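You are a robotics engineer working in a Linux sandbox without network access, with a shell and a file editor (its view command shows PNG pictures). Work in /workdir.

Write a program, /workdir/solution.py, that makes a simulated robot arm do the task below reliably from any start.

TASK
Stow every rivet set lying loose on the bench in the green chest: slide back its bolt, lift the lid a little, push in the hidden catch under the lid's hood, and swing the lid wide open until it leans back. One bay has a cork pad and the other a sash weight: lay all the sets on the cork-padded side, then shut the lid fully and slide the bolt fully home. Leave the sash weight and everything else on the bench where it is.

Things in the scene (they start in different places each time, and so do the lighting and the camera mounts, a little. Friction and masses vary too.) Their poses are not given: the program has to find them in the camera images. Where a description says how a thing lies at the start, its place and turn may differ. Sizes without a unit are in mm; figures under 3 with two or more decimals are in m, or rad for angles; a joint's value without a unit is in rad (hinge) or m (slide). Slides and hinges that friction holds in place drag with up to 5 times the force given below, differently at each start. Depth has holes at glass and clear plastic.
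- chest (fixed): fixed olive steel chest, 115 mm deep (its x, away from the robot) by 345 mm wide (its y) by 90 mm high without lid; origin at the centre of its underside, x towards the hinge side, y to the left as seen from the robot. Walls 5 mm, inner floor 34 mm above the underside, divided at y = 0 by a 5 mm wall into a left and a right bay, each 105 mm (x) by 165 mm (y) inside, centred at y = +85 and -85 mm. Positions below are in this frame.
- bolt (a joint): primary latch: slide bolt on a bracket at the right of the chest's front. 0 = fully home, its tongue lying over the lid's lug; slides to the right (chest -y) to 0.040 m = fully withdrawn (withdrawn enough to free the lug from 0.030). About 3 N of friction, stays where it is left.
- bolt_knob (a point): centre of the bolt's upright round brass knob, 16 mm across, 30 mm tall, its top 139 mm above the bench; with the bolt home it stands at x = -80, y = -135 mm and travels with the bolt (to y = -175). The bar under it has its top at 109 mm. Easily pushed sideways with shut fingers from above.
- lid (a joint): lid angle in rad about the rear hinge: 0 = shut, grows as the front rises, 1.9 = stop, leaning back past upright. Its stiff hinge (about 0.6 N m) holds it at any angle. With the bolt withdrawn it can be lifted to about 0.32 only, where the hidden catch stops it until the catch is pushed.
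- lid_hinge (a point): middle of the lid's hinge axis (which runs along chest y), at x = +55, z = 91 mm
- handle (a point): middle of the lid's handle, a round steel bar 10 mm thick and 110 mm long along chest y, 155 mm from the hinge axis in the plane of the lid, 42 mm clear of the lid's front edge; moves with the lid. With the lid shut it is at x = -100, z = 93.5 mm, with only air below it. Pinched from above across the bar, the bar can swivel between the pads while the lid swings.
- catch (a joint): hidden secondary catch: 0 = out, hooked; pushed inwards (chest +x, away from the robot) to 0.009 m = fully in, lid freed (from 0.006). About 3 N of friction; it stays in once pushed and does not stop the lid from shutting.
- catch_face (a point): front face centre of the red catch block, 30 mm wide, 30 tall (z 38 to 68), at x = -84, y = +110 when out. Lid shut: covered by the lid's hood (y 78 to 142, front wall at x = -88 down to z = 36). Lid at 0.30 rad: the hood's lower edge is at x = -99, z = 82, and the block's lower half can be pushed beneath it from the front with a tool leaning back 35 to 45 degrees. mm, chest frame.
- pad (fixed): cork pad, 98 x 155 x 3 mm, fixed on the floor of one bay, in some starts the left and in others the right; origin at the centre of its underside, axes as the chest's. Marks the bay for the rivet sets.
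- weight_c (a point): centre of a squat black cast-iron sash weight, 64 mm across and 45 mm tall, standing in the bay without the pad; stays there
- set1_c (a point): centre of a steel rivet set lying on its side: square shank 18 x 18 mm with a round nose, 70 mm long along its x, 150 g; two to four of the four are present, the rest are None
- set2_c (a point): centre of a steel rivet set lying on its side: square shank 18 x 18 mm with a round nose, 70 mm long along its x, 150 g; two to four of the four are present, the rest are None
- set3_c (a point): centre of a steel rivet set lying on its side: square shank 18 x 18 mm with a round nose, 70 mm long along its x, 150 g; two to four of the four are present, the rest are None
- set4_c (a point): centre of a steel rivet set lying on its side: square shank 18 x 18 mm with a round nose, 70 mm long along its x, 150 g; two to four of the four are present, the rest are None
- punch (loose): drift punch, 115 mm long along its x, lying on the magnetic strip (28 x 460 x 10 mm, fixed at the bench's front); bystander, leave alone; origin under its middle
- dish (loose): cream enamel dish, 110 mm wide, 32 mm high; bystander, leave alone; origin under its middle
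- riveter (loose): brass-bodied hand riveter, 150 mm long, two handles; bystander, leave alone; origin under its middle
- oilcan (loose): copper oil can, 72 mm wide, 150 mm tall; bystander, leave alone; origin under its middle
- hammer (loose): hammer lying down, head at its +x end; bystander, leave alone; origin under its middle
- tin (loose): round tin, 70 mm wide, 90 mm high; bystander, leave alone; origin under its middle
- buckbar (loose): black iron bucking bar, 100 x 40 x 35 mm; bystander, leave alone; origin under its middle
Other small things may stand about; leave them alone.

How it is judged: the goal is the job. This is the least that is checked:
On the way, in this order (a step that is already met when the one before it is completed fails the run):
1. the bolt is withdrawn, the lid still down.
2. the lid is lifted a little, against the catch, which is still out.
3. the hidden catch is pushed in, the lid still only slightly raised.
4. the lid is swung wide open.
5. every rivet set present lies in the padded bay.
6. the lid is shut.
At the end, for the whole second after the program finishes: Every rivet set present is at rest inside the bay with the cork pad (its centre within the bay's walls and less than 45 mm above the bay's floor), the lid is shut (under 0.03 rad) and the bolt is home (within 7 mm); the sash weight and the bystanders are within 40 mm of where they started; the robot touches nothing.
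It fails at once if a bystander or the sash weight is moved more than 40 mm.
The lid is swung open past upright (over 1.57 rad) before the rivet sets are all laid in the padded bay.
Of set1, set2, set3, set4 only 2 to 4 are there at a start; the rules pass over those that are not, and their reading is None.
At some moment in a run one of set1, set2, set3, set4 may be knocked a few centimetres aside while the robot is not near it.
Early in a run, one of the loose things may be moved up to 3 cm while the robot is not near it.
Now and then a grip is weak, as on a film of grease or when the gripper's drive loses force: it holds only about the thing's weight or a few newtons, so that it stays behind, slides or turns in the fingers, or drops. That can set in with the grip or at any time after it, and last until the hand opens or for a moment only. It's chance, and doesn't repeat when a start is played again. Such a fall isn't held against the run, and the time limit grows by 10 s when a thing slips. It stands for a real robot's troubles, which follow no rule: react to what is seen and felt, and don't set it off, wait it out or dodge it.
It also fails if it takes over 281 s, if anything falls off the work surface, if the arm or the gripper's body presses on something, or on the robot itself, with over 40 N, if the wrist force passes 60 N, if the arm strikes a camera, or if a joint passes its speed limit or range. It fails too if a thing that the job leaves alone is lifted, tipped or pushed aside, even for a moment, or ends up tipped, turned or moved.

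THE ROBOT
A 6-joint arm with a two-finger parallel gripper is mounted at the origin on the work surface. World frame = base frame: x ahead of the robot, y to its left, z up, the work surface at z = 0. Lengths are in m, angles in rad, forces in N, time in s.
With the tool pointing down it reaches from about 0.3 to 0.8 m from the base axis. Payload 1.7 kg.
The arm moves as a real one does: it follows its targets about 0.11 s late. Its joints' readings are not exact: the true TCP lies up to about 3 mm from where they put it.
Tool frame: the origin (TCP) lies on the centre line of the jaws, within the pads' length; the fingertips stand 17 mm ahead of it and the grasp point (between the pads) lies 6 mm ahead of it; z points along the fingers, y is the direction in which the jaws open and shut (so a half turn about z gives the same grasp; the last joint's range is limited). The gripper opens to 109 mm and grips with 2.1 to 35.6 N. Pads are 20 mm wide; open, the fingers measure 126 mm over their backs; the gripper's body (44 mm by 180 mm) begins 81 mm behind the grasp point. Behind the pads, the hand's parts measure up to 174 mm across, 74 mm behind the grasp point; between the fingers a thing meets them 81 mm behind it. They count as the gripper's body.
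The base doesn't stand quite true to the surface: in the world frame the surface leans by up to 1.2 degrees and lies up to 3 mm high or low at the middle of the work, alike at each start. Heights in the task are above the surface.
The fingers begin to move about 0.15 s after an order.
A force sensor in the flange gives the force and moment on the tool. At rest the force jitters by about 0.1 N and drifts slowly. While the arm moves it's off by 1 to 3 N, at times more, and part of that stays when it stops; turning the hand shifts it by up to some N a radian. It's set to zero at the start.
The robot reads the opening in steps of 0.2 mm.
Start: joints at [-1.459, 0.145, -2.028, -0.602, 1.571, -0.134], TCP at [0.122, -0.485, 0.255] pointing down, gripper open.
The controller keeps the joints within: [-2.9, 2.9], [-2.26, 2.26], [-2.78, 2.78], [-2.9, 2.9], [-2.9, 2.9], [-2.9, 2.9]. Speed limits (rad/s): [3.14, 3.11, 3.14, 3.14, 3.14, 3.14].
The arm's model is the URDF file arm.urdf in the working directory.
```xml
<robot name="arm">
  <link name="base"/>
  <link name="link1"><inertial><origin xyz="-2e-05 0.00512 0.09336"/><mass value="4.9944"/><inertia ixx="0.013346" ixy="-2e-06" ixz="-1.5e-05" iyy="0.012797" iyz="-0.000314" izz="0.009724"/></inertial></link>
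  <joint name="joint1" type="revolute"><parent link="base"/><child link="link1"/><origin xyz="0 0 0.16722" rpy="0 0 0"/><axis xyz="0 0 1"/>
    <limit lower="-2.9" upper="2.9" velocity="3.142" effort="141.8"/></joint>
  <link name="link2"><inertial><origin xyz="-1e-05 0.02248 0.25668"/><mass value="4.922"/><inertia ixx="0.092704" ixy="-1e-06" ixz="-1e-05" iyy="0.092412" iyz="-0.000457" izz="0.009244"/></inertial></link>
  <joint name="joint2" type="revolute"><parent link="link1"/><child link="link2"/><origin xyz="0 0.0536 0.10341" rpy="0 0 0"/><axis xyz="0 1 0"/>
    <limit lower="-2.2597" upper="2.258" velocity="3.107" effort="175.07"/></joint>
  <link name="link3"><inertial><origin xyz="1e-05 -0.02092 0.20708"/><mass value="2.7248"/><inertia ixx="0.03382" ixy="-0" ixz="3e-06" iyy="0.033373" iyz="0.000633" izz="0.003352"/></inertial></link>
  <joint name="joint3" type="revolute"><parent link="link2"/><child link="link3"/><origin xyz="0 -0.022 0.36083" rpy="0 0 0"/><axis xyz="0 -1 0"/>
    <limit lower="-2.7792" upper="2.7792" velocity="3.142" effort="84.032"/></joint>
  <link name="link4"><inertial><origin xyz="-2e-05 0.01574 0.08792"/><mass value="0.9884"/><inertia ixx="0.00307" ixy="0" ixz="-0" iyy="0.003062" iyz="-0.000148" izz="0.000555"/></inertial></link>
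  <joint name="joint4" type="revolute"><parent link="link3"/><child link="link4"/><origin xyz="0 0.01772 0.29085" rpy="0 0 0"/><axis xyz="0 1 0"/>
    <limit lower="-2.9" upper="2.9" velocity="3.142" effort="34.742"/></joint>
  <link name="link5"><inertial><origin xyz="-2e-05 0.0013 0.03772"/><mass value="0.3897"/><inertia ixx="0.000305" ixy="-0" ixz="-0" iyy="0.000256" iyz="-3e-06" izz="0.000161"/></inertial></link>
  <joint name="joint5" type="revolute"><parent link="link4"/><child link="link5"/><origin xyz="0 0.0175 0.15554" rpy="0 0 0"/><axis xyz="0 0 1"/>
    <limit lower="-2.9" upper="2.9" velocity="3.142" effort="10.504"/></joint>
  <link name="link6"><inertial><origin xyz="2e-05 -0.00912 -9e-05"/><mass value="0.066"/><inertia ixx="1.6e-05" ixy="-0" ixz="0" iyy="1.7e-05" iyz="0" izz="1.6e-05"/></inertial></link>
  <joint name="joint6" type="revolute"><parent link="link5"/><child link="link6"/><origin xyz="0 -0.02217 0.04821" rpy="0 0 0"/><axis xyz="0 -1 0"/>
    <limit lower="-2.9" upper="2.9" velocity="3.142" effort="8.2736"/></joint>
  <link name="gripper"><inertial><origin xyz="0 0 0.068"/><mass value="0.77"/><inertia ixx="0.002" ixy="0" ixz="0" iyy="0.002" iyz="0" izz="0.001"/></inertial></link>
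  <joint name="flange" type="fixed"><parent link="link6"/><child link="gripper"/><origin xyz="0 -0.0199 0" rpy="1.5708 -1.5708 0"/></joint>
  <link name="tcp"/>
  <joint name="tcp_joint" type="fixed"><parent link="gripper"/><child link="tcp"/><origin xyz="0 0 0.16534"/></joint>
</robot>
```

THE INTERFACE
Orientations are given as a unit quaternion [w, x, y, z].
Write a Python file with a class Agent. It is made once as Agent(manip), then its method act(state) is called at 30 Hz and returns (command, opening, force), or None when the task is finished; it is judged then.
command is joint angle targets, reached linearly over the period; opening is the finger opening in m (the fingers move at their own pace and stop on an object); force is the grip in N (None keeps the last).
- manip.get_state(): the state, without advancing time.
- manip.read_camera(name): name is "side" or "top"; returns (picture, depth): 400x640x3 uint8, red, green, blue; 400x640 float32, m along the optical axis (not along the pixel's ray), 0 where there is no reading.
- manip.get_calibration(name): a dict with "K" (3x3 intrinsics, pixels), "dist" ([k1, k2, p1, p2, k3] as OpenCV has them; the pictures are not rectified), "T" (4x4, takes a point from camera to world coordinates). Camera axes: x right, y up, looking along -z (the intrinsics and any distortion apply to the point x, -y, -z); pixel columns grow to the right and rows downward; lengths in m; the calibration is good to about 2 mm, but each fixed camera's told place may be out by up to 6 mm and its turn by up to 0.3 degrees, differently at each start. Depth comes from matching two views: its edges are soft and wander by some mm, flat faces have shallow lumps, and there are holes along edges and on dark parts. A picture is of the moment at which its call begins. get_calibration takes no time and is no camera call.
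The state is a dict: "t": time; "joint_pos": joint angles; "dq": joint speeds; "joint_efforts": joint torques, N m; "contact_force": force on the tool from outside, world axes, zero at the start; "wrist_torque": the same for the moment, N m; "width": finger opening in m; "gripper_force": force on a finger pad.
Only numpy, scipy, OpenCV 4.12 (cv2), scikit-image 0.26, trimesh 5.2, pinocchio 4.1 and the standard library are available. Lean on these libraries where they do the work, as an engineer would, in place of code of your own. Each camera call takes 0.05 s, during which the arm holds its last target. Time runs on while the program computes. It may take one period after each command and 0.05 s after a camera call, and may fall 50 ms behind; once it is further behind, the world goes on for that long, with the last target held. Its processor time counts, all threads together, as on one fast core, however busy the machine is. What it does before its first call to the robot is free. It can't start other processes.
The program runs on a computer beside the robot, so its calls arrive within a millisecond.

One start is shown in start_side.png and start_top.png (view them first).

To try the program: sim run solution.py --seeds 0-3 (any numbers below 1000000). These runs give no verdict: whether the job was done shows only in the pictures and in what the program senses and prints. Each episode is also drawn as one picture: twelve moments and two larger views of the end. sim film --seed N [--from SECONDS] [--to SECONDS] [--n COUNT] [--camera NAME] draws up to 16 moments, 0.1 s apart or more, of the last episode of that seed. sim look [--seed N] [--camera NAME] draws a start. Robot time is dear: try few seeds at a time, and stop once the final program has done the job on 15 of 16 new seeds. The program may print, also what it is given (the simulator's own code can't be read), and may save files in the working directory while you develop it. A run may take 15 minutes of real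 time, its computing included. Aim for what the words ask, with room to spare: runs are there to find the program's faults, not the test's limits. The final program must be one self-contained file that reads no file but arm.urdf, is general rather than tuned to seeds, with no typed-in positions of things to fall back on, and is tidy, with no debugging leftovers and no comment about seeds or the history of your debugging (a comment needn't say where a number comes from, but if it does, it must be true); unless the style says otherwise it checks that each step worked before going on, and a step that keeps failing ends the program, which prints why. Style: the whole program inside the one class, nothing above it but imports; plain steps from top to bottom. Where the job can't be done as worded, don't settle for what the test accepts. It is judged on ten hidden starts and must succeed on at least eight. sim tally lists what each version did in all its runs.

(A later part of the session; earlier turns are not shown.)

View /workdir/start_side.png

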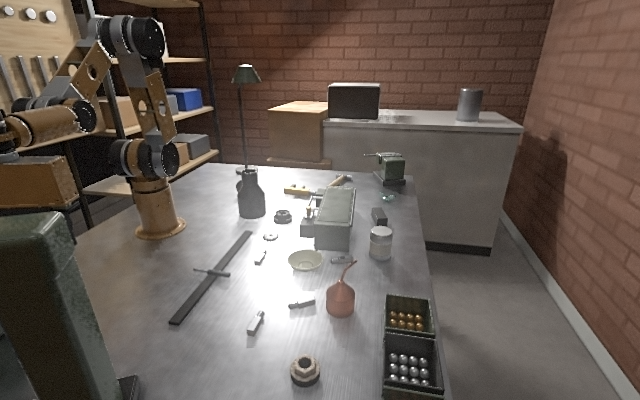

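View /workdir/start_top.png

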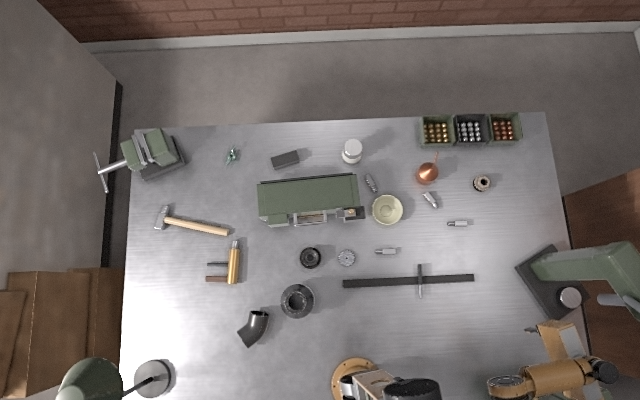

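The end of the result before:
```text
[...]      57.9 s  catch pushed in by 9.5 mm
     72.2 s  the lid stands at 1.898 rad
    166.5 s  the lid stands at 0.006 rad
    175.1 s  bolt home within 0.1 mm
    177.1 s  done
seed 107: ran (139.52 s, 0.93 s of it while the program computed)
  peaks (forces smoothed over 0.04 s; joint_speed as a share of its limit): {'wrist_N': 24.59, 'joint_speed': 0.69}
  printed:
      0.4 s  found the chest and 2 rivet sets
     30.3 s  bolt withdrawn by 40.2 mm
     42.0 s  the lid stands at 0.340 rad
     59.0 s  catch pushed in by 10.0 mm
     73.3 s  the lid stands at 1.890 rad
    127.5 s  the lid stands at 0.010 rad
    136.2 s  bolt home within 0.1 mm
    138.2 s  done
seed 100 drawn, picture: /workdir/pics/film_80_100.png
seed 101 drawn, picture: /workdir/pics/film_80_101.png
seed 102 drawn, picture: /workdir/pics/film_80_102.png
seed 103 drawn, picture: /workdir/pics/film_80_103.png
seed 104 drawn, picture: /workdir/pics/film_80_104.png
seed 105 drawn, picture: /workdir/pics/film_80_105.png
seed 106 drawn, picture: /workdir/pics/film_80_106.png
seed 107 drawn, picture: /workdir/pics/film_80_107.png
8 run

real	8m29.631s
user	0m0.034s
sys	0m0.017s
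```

```bash
cd /workdir; sim run solution.py --seeds 108-115 > run2.txt; grep -vE "felt|fetch$|printed" run2.txt; sim film --seed 100 --from 0 --to 137 --n 2 --camera top; sim film --seed 100 --from 109 --to 110 --n 1 --camera top
```

```text
seed 108: ran (43.13 s, 0.68 s of it while the program computed)
  peaks (forces smoothed over 0.04 s; joint_speed as a share of its limit): {'wrist_N': 24.06, 'joint_speed': 0.64}
      0.4 s  found the chest and 4 rivet sets
     29.3 s  bolt withdrawn by 39.9 mm
     41.1 s  the lid stands at 0.333 rad
    Stopped at 41 s: there is no room to reach the catch
seed 109: ran (140.48 s, 0.6 s of it while the program computed)
  peaks (forces smoothed over 0.04 s; joint_speed as a share of its limit): {'wrist_N': 27.52, 'joint_speed': 0.69}
      0.4 s  found the chest and 2 rivet sets
     29.9 s  bolt withdrawn by 40.1 mm
     41.7 s  the lid stands at 0.331 rad
     58.7 s  catch pushed in by 10.1 mm
     73.0 s  the lid stands at 1.893 rad
    128.6 s  the lid stands at 0.004 rad
    137.2 s  bolt home within 0.1 mm
    139.2 s  done
seed 110: ran (152.86 s, 0.81 s of it while the program computed)
  peaks (forces smoothed over 0.04 s; joint_speed as a share of its limit): {'wrist_N': 31.61, 'joint_speed': 0.69}
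      0.4 s  found the chest and 2 rivet sets
     30.2 s  bolt withdrawn by 40.0 mm
     42.3 s  the lid stands at 0.337 rad
     59.6 s  catch pushed in by 10.5 mm
     73.6 s  the lid stands at 1.907 rad
     80.6 s  the set was missed, or not held firmly
    141.1 s  the lid stands at 0.006 rad
    149.7 s  bolt home within 0.8 mm
    151.6 s  done
seed 111: ran (139.77 s, 0.59 s of it while the program computed)
  peaks (forces smoothed over 0.04 s; joint_speed as a share of its limit): {'wrist_N': 27.95, 'joint_speed': 0.68}
      0.3 s  found the chest and 2 rivet sets
     30.0 s  bolt withdrawn by 40.3 mm
     41.7 s  the lid stands at 0.334 rad
     58.3 s  catch pushed in by 9.7 mm
     72.5 s  the lid stands at 1.886 rad
    127.5 s  the lid stands at 0.002 rad
    136.5 s  bolt home within 0.2 mm
    138.5 s  done
seed 112: ran (166.75 s, 1.07 s of it while the program computed)
  peaks (forces smoothed over 0.04 s; joint_speed as a share of its limit): {'wrist_N': 26.76, 'joint_speed': 0.69}
      0.3 s  found the chest and 2 rivet sets
     28.2 s  bolt withdrawn by 39.9 mm
     40.4 s  the lid stands at 0.335 rad
     58.9 s  catch pushed in by 10.4 mm
     73.1 s  the lid stands at 1.889 rad
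     97.7 s  the set was missed, or not held firmly
    155.2 s  the lid stands at 0.002 rad
    163.6 s  bolt home within 0.5 mm
    165.4 s  done
seed 113: ran (134.96 s, 0.74 s of it while the program computed)
  peaks (forces smoothed over 0.04 s; joint_speed as a share of its limit): {'wrist_N': 28.79, 'joint_speed': 0.69}
      0.3 s  found the chest and 2 rivet sets
     28.5 s  bolt withdrawn by 39.9 mm
     39.6 s  the lid stands at 0.330 rad
     56.2 s  catch pushed in by 9.6 mm
     70.1 s  the lid stands at 1.887 rad
    123.2 s  the lid stands at 0.003 rad
    131.8 s  bolt home within 0.5 mm
    133.7 s  done
seed 114: ran (163.48 s, 2.23 s of it while the program computed)
  peaks (forces smoothed over 0.04 s; joint_speed as a share of its limit): {'wrist_N': 27.64, 'joint_speed': 0.69}
      0.3 s  found the chest and 3 rivet sets
     29.9 s  bolt withdrawn by 39.7 mm
     42.1 s  the lid stands at 0.330 rad
     61.2 s  catch pushed in by 10.5 mm
     75.8 s  the lid stands at 1.890 rad
    152.0 s  the lid stands at 0.002 rad
    160.3 s  bolt home within 0.7 mm
    162.2 s  done
seed 115: ran (154.56 s, 1.11 s of it while the program computed)
  peaks (forces smoothed over 0.04 s; joint_speed as a share of its limit): {'wrist_N': 27.29, 'joint_speed': 0.69}
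      0.3 s  found the chest and 3 rivet sets
     29.6 s  bolt withdrawn by 40.1 mm
     41.9 s  the lid stands at 0.334 rad
     58.8 s  catch pushed in by 10.1 mm
     72.8 s  the lid stands at 1.887 rad
    142.9 s  the lid stands at 0.004 rad
    151.3 s  bolt home within 0.3 mm
    153.3 s  done
seed 108 drawn, picture: /workdir/pics/film_88_108.png
seed 109 drawn, picture: /workdir/pics/film_88_109.png
seed 110 drawn, picture: /workdir/pics/film_88_110.png
seed 111 drawn, picture: /workdir/pics/film_88_111.png
seed 112 drawn, picture: /workdir/pics/film_88_112.png
seed 113 drawn, picture: /workdir/pics/film_88_113.png
seed 114 drawn, picture: /workdir/pics/film_88_114.png
seed 115 drawn, picture: /workdir/pics/film_88_115.png
8 run
picture: /workdir/pics/part_0_100.png
picture: /workdir/pics/part_1_100.png
```

```bash
cd /workdir; python3 - <<'E'
import subprocess,cv2,numpy as np
end={100:126.5,101:152.5,102:161.3,103:125,104:168.1,105:142.6,106:166.5,107:127.5,109:128.6,110:141.1,111:127.5,112:155.2,113:123.2,114:152,115:142.9}
rows=[]
for s,t in end.items():
    r=[]
    for x in(0,t-17.2,t+11):
        o=subprocess.run(f'sim film --seed {s} --from {x:.1f} --to {x+.1:.1f} --n 1 --camera top',shell=True,capture_output=True,text=True).stdout
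        im=cv2.imread(o.split()[-1]);h,w=im.shape[:2]
        if not rows and not r:print(im.shape)
        r.append(im)
    rows.append((s,r))
import pickle;pickle.dump(rows,open('data/rows.pkl','wb'))
E
```

View /workdir/pics/film_88_108.png

View /workdir/pics/part_1_100.png

```text
(450, 1200, 3)
```

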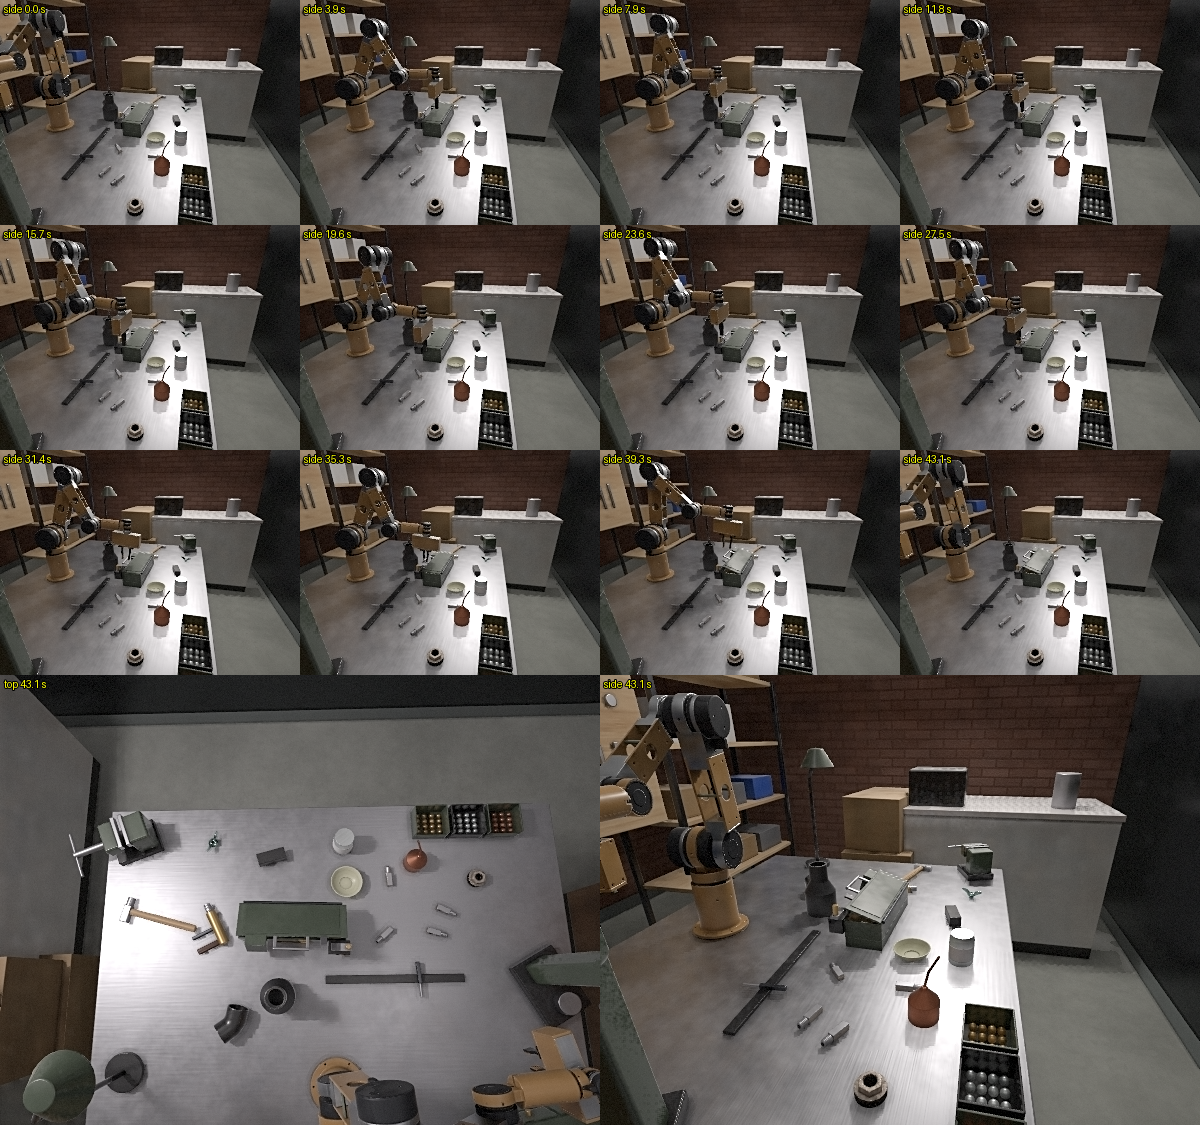

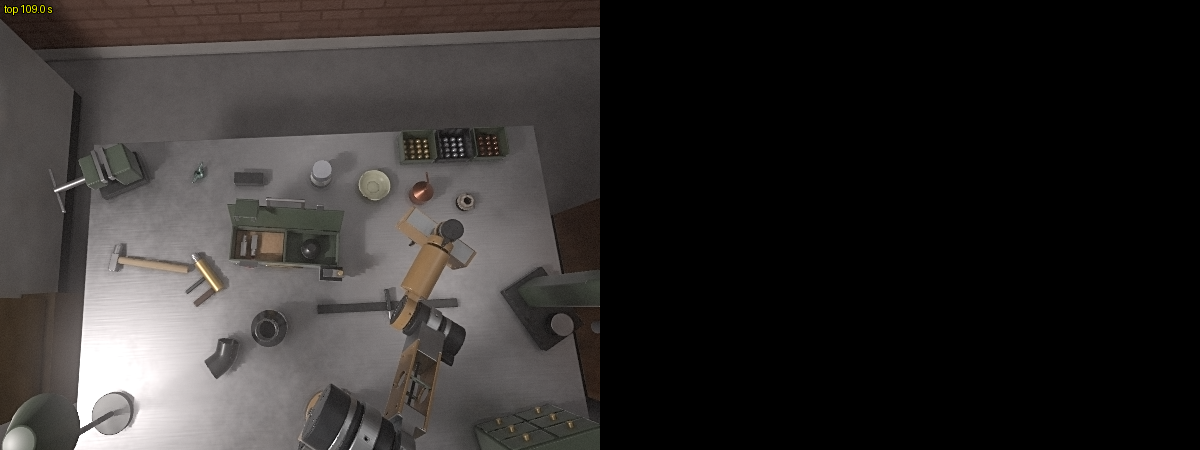

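```bash
cd /workdir; python3 - <<'E'
import pickle,cv2,numpy as np
rows=pickle.load(open('data/rows.pkl','rb'));o=[]
for s,r in rows:
    c=[im[140:340,130:510] for im in r];d=cv2.absdiff(c[0],c[2]);x=np.hstack(c+[cv2.convertScaleAbs(d,alpha=3)]);cv2.putText(x,str(s),(3,20),0,.7,(0,255,255),2);o.append(x)
for k in range(3):cv2.imwrite(f'pics/v{k}.png',cv2.resize(np.vstack(o[5*k:5*k+5]),None,fx=1.3,fy=1.3,interpolation=cv2.INTER_CUBIC))
E
sim tally | tail -4; grep -A22 "^seed 112" run2.txt | tail -14; grep -A18 "^seed 114" run2.txt | tail -10
```

View /workdir/pics/v0.png

View /workdir/pics/v1.png

View /workdir/pics/v2.png

```text
version 9, cap2.py: 40 runs, on seeds 8-47; peak wrist force 0 N, highest fall 0 mm, largest shift of a thing to be left alone 0 mm
version 10, devf.py: 4 runs, on seeds 6,8,10,22; peak wrist force 30 N, highest fall 125 mm, largest shift of a thing to be left alone 2 mm
version 11, devf.py: 4 runs, on seeds 8,20-21,32; peak wrist force 35 N, highest fall 2 mm, largest shift of a thing to be left alone 2 mm
version 12, solution.py as it stands: 16 runs, on seeds 100-115; peak wrist force 35 N, highest fall 7 mm, largest shift of a thing to be left alone 0 mm
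    119.5 s  the bay holds the bulk of 0.9 sets, 1 seen to fetch
    138.4 s  the bay holds the bulk of 2.0 sets, 0 seen to fetch
    155.2 s  the lid stands at 0.002 rad
    163.6 s  bolt home within 0.5 mm
    165.4 s  done
seed 113: ran (134.96 s, 0.74 s of it while the program computed)
  peaks (forces smoothed over 0.04 s; joint_speed as a share of its limit): {'wrist_N': 28.79, 'joint_speed': 0.69}
  printed:
--
seed 112 drawn, picture: /workdir/pics/film_88_112.png
seed 113 drawn, picture: /workdir/pics/film_88_113.png
seed 114 drawn, picture: /workdir/pics/film_88_114.png
seed 115 drawn, picture: /workdir/pics/film_88_115.png
8 run
    116.7 s  the bay holds the bulk of 2.1 sets, 1 seen to fetch
    134.9 s  the bay holds the bulk of 3.4 sets, 0 seen to fetch
    152.0 s  the lid stands at 0.002 rad
    160.3 s  bolt home within 0.7 mm
    162.2 s  done
seed 115: ran (154.56 s, 1.11 s of it while the program computed)
--
seed 114 drawn, picture: /workdir/pics/film_88_114.png
seed 115 drawn, picture: /workdir/pics/film_88_115.png
8 run
```

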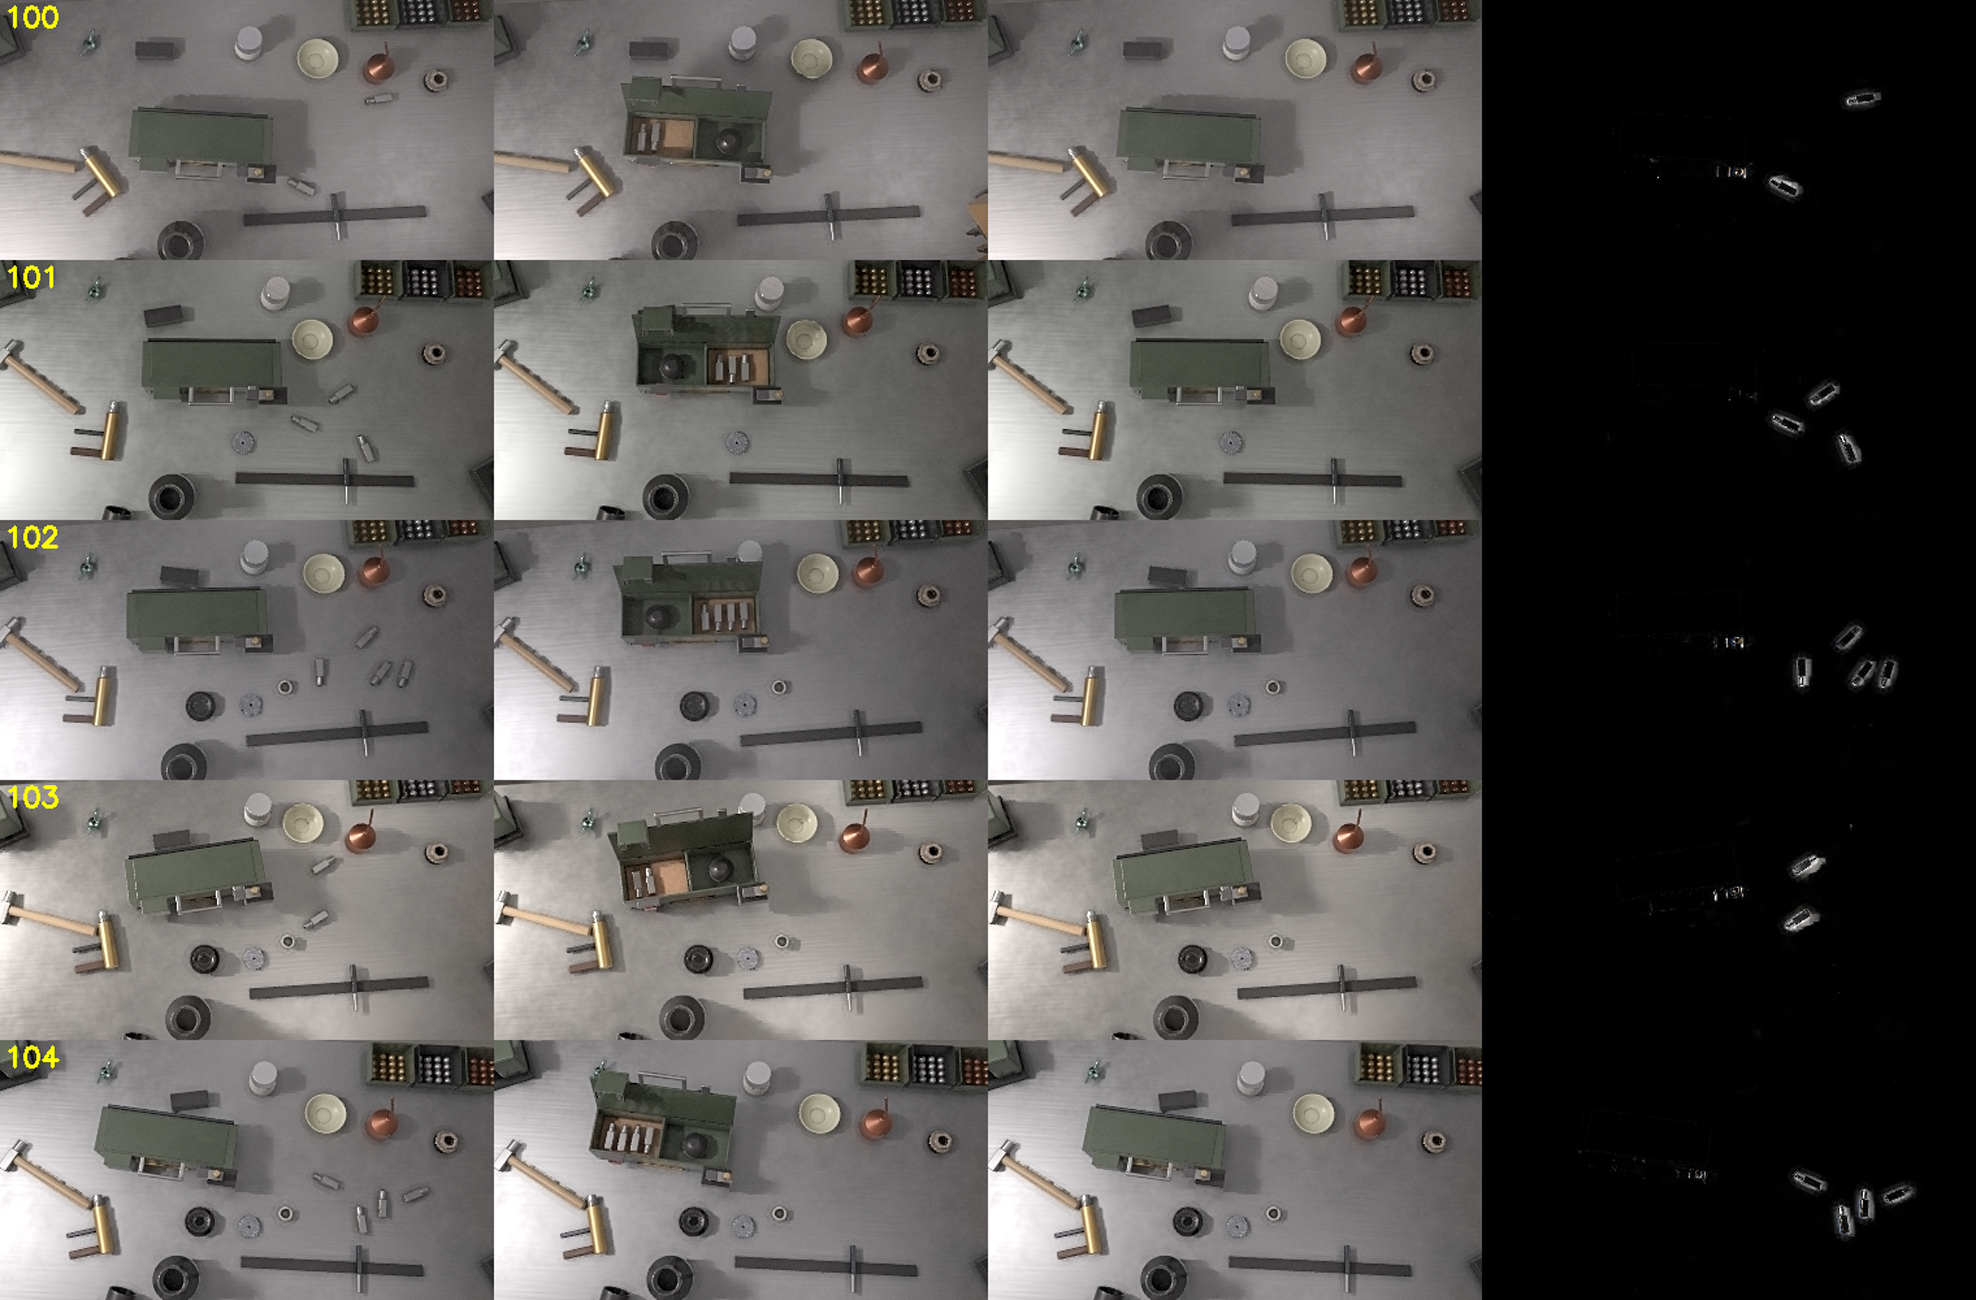

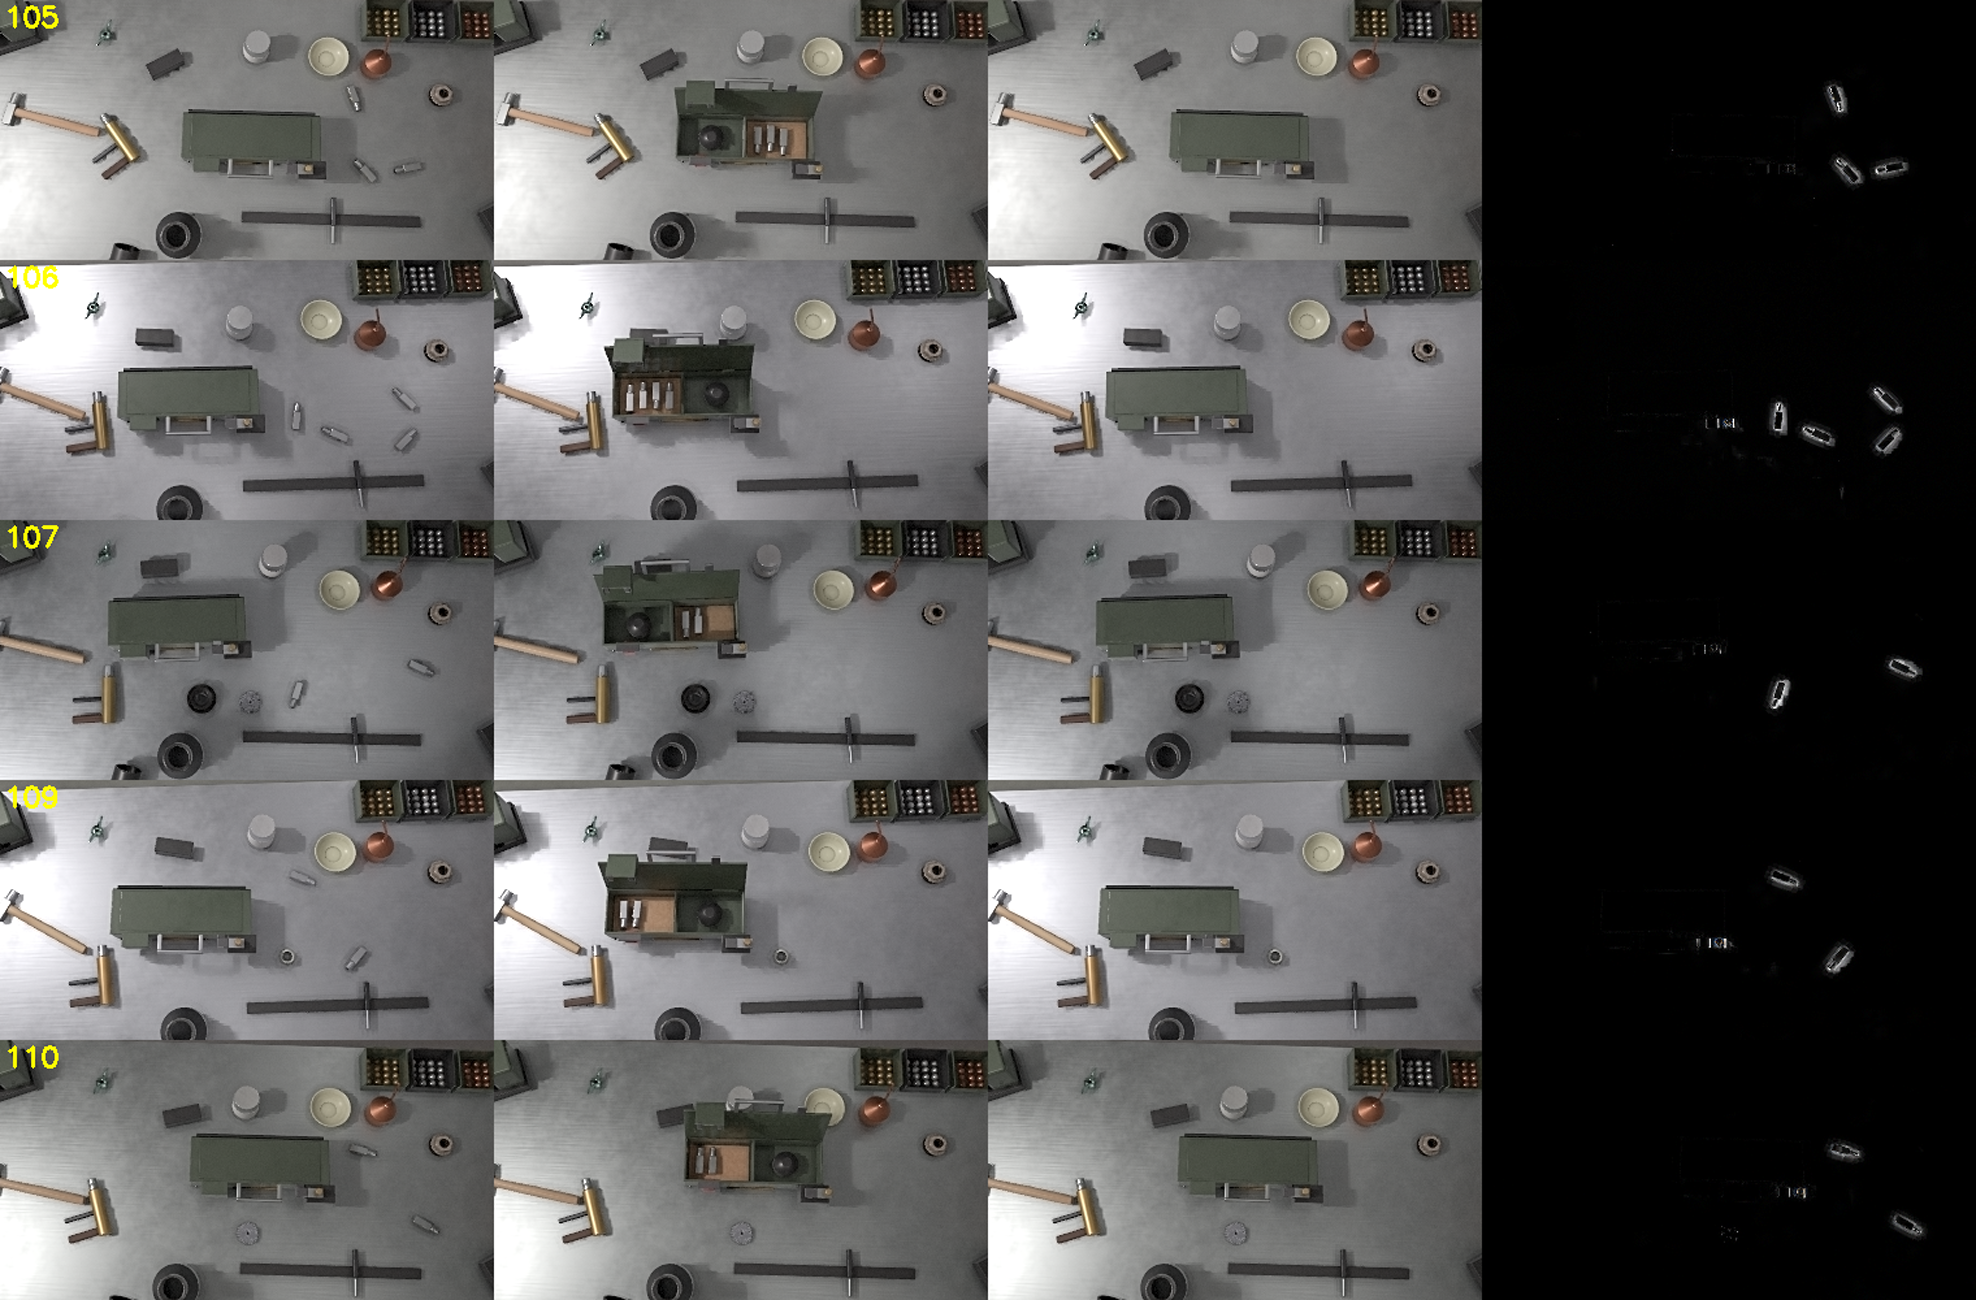

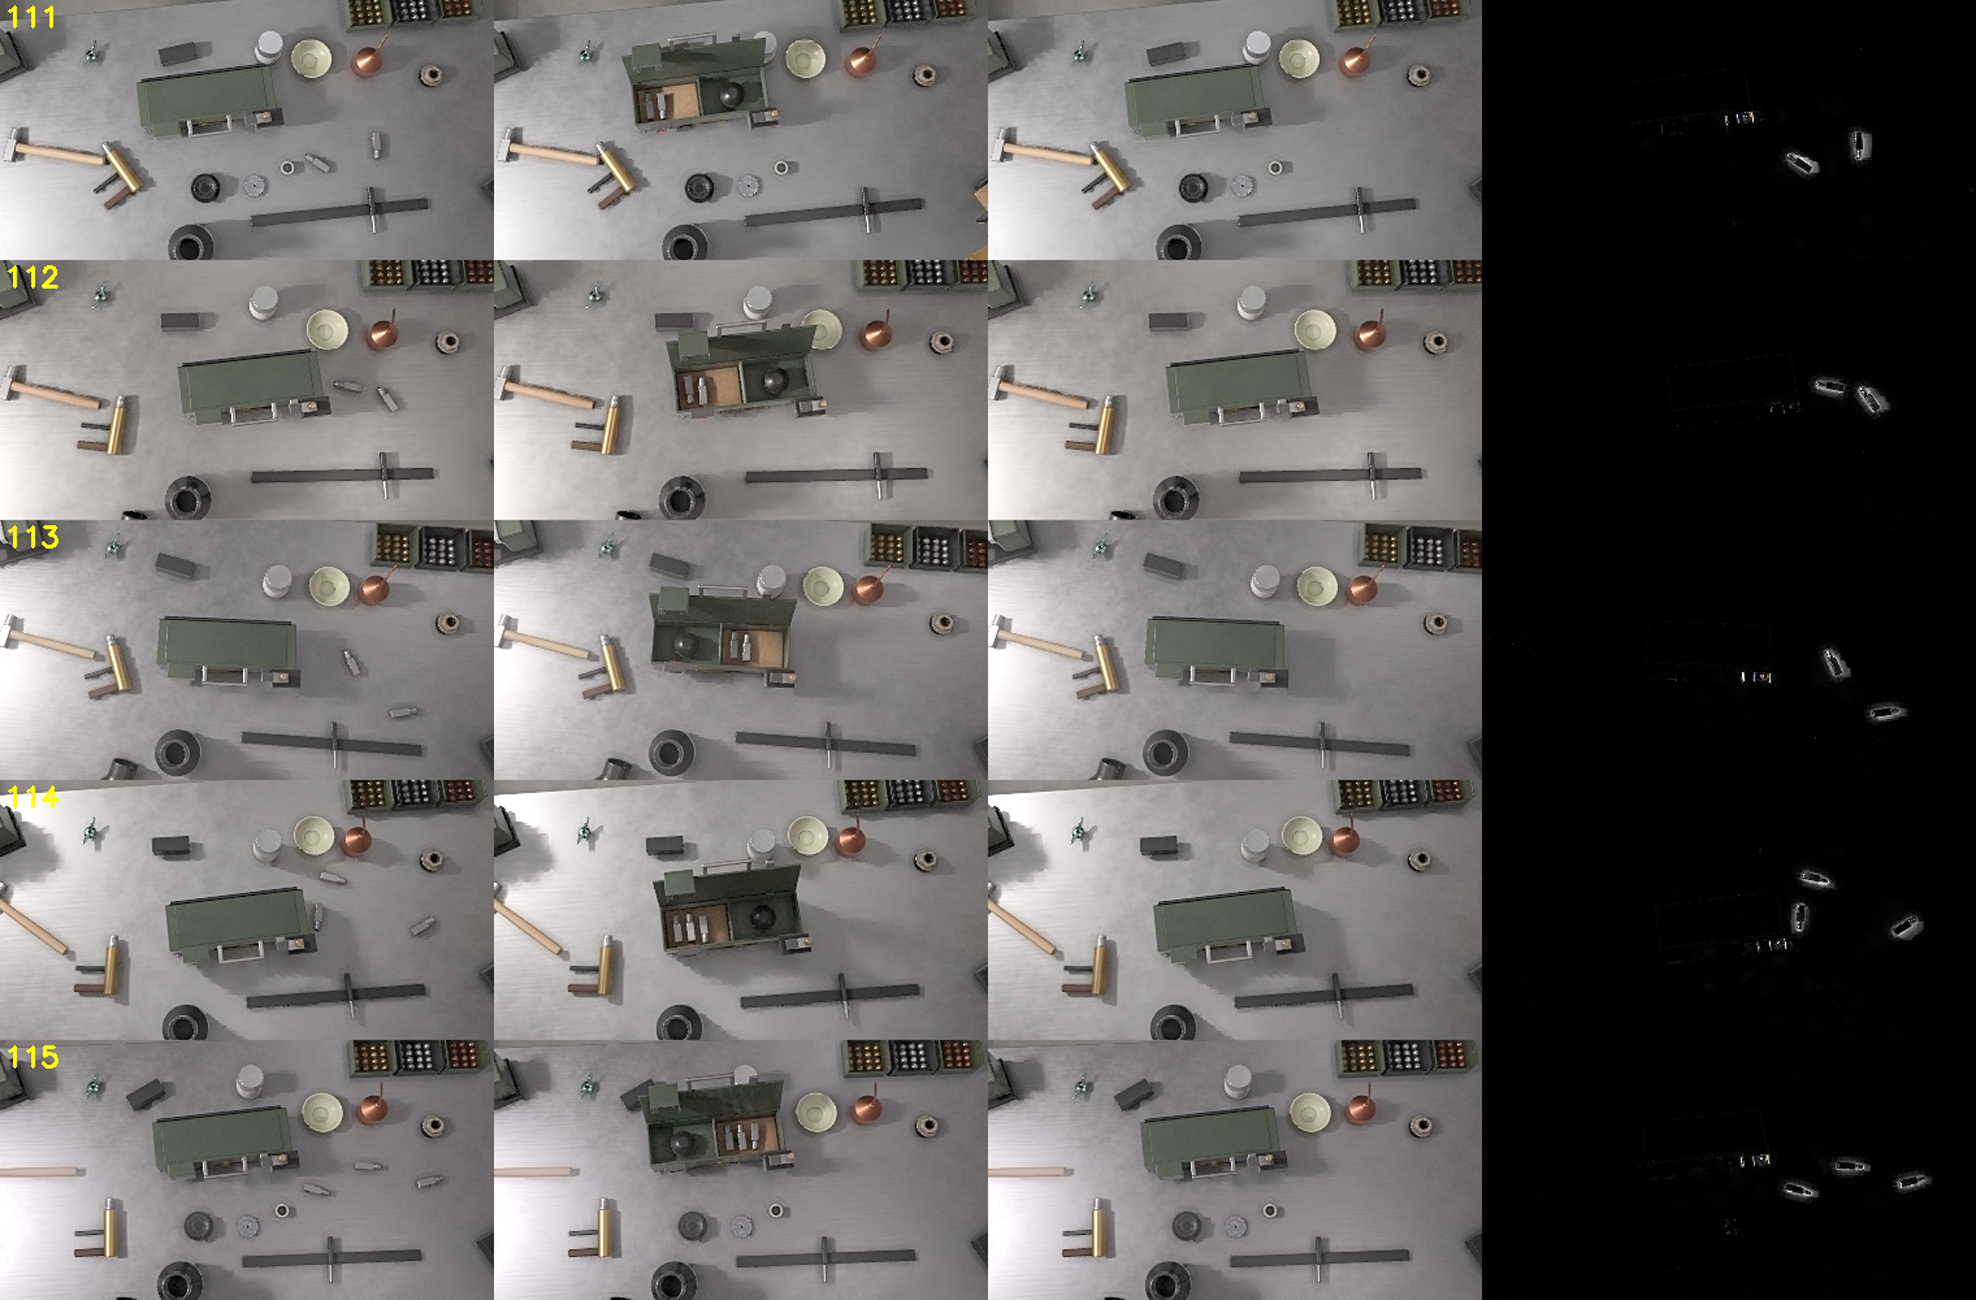

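```bash
cd /workdir; mkdir -p dev; for f in *.py *.txt *.sh data logs; do [ "$f" != solution.py ] && mv "$f" dev/; done; rm -rf __pycache__; ls; grep -niE "seed|debug|dbg|open\(" solution.py; sim tally | tail -12
```

```text
arm.urdf
dev
pics
solution.py
start_side.png
start_top.png
version 1, cap.py: 8 runs, on seeds 0-7; peak wrist force 0 N, highest fall 0 mm, largest shift of a thing to be left alone 0 mm
version 2, hand.py: 1 runs, on seeds 0; peak wrist force 1 N, highest fall 0 mm, largest shift of a thing to be left alone 0 mm
version 3, hand.py: 1 runs, on seeds 0; peak wrist force 1 N, highest fall 0 mm, largest shift of a thing to be left alone 0 mm
version 4, dev.py: 1 runs, on seeds 0; peak wrist force 30 N, highest fall 0 mm, largest shift of a thing to be left alone 0 mm
version 5, dev.py: 1 runs, on seeds 0; peak wrist force 28 N, highest fall 0 mm, largest shift of a thing to be left alone 0 mm
version 6, dev.py: 4 runs, on seeds 1-4; peak wrist force 31 N, highest fall 0 mm, largest shift of a thing to be left alone 0 mm
version 7, dev.py: 4 runs, on seeds 2,5-7; peak wrist force 30 N, highest fall 10 mm, largest shift of a thing to be left alone 0 mm
version 8, devf.py: 4 runs, on seeds 6,8-10; peak wrist force 65 N, highest fall 154 mm, largest shift of a thing to be left alone 2 mm
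version 9, cap2.py: 40 runs, on seeds 8-47; peak wrist force 0 N, highest fall 0 mm, largest shift of a thing to be left alone 0 mm
version 10, devf.py: 4 runs, on seeds 6,8,10,22; peak wrist force 30 N, highest fall 125 mm, largest shift of a thing to be left alone 2 mm
version 11, devf.py: 4 runs, on seeds 8,20-21,32; peak wrist force 35 N, highest fall 2 mm, largest shift of a thing to be left alone 2 mm
version 12, solution.py as it stands: 16 runs, on seeds 100-115; peak wrist force 35 N, highest fall 7 mm, largest shift of a thing to be left alone 0 mm
```

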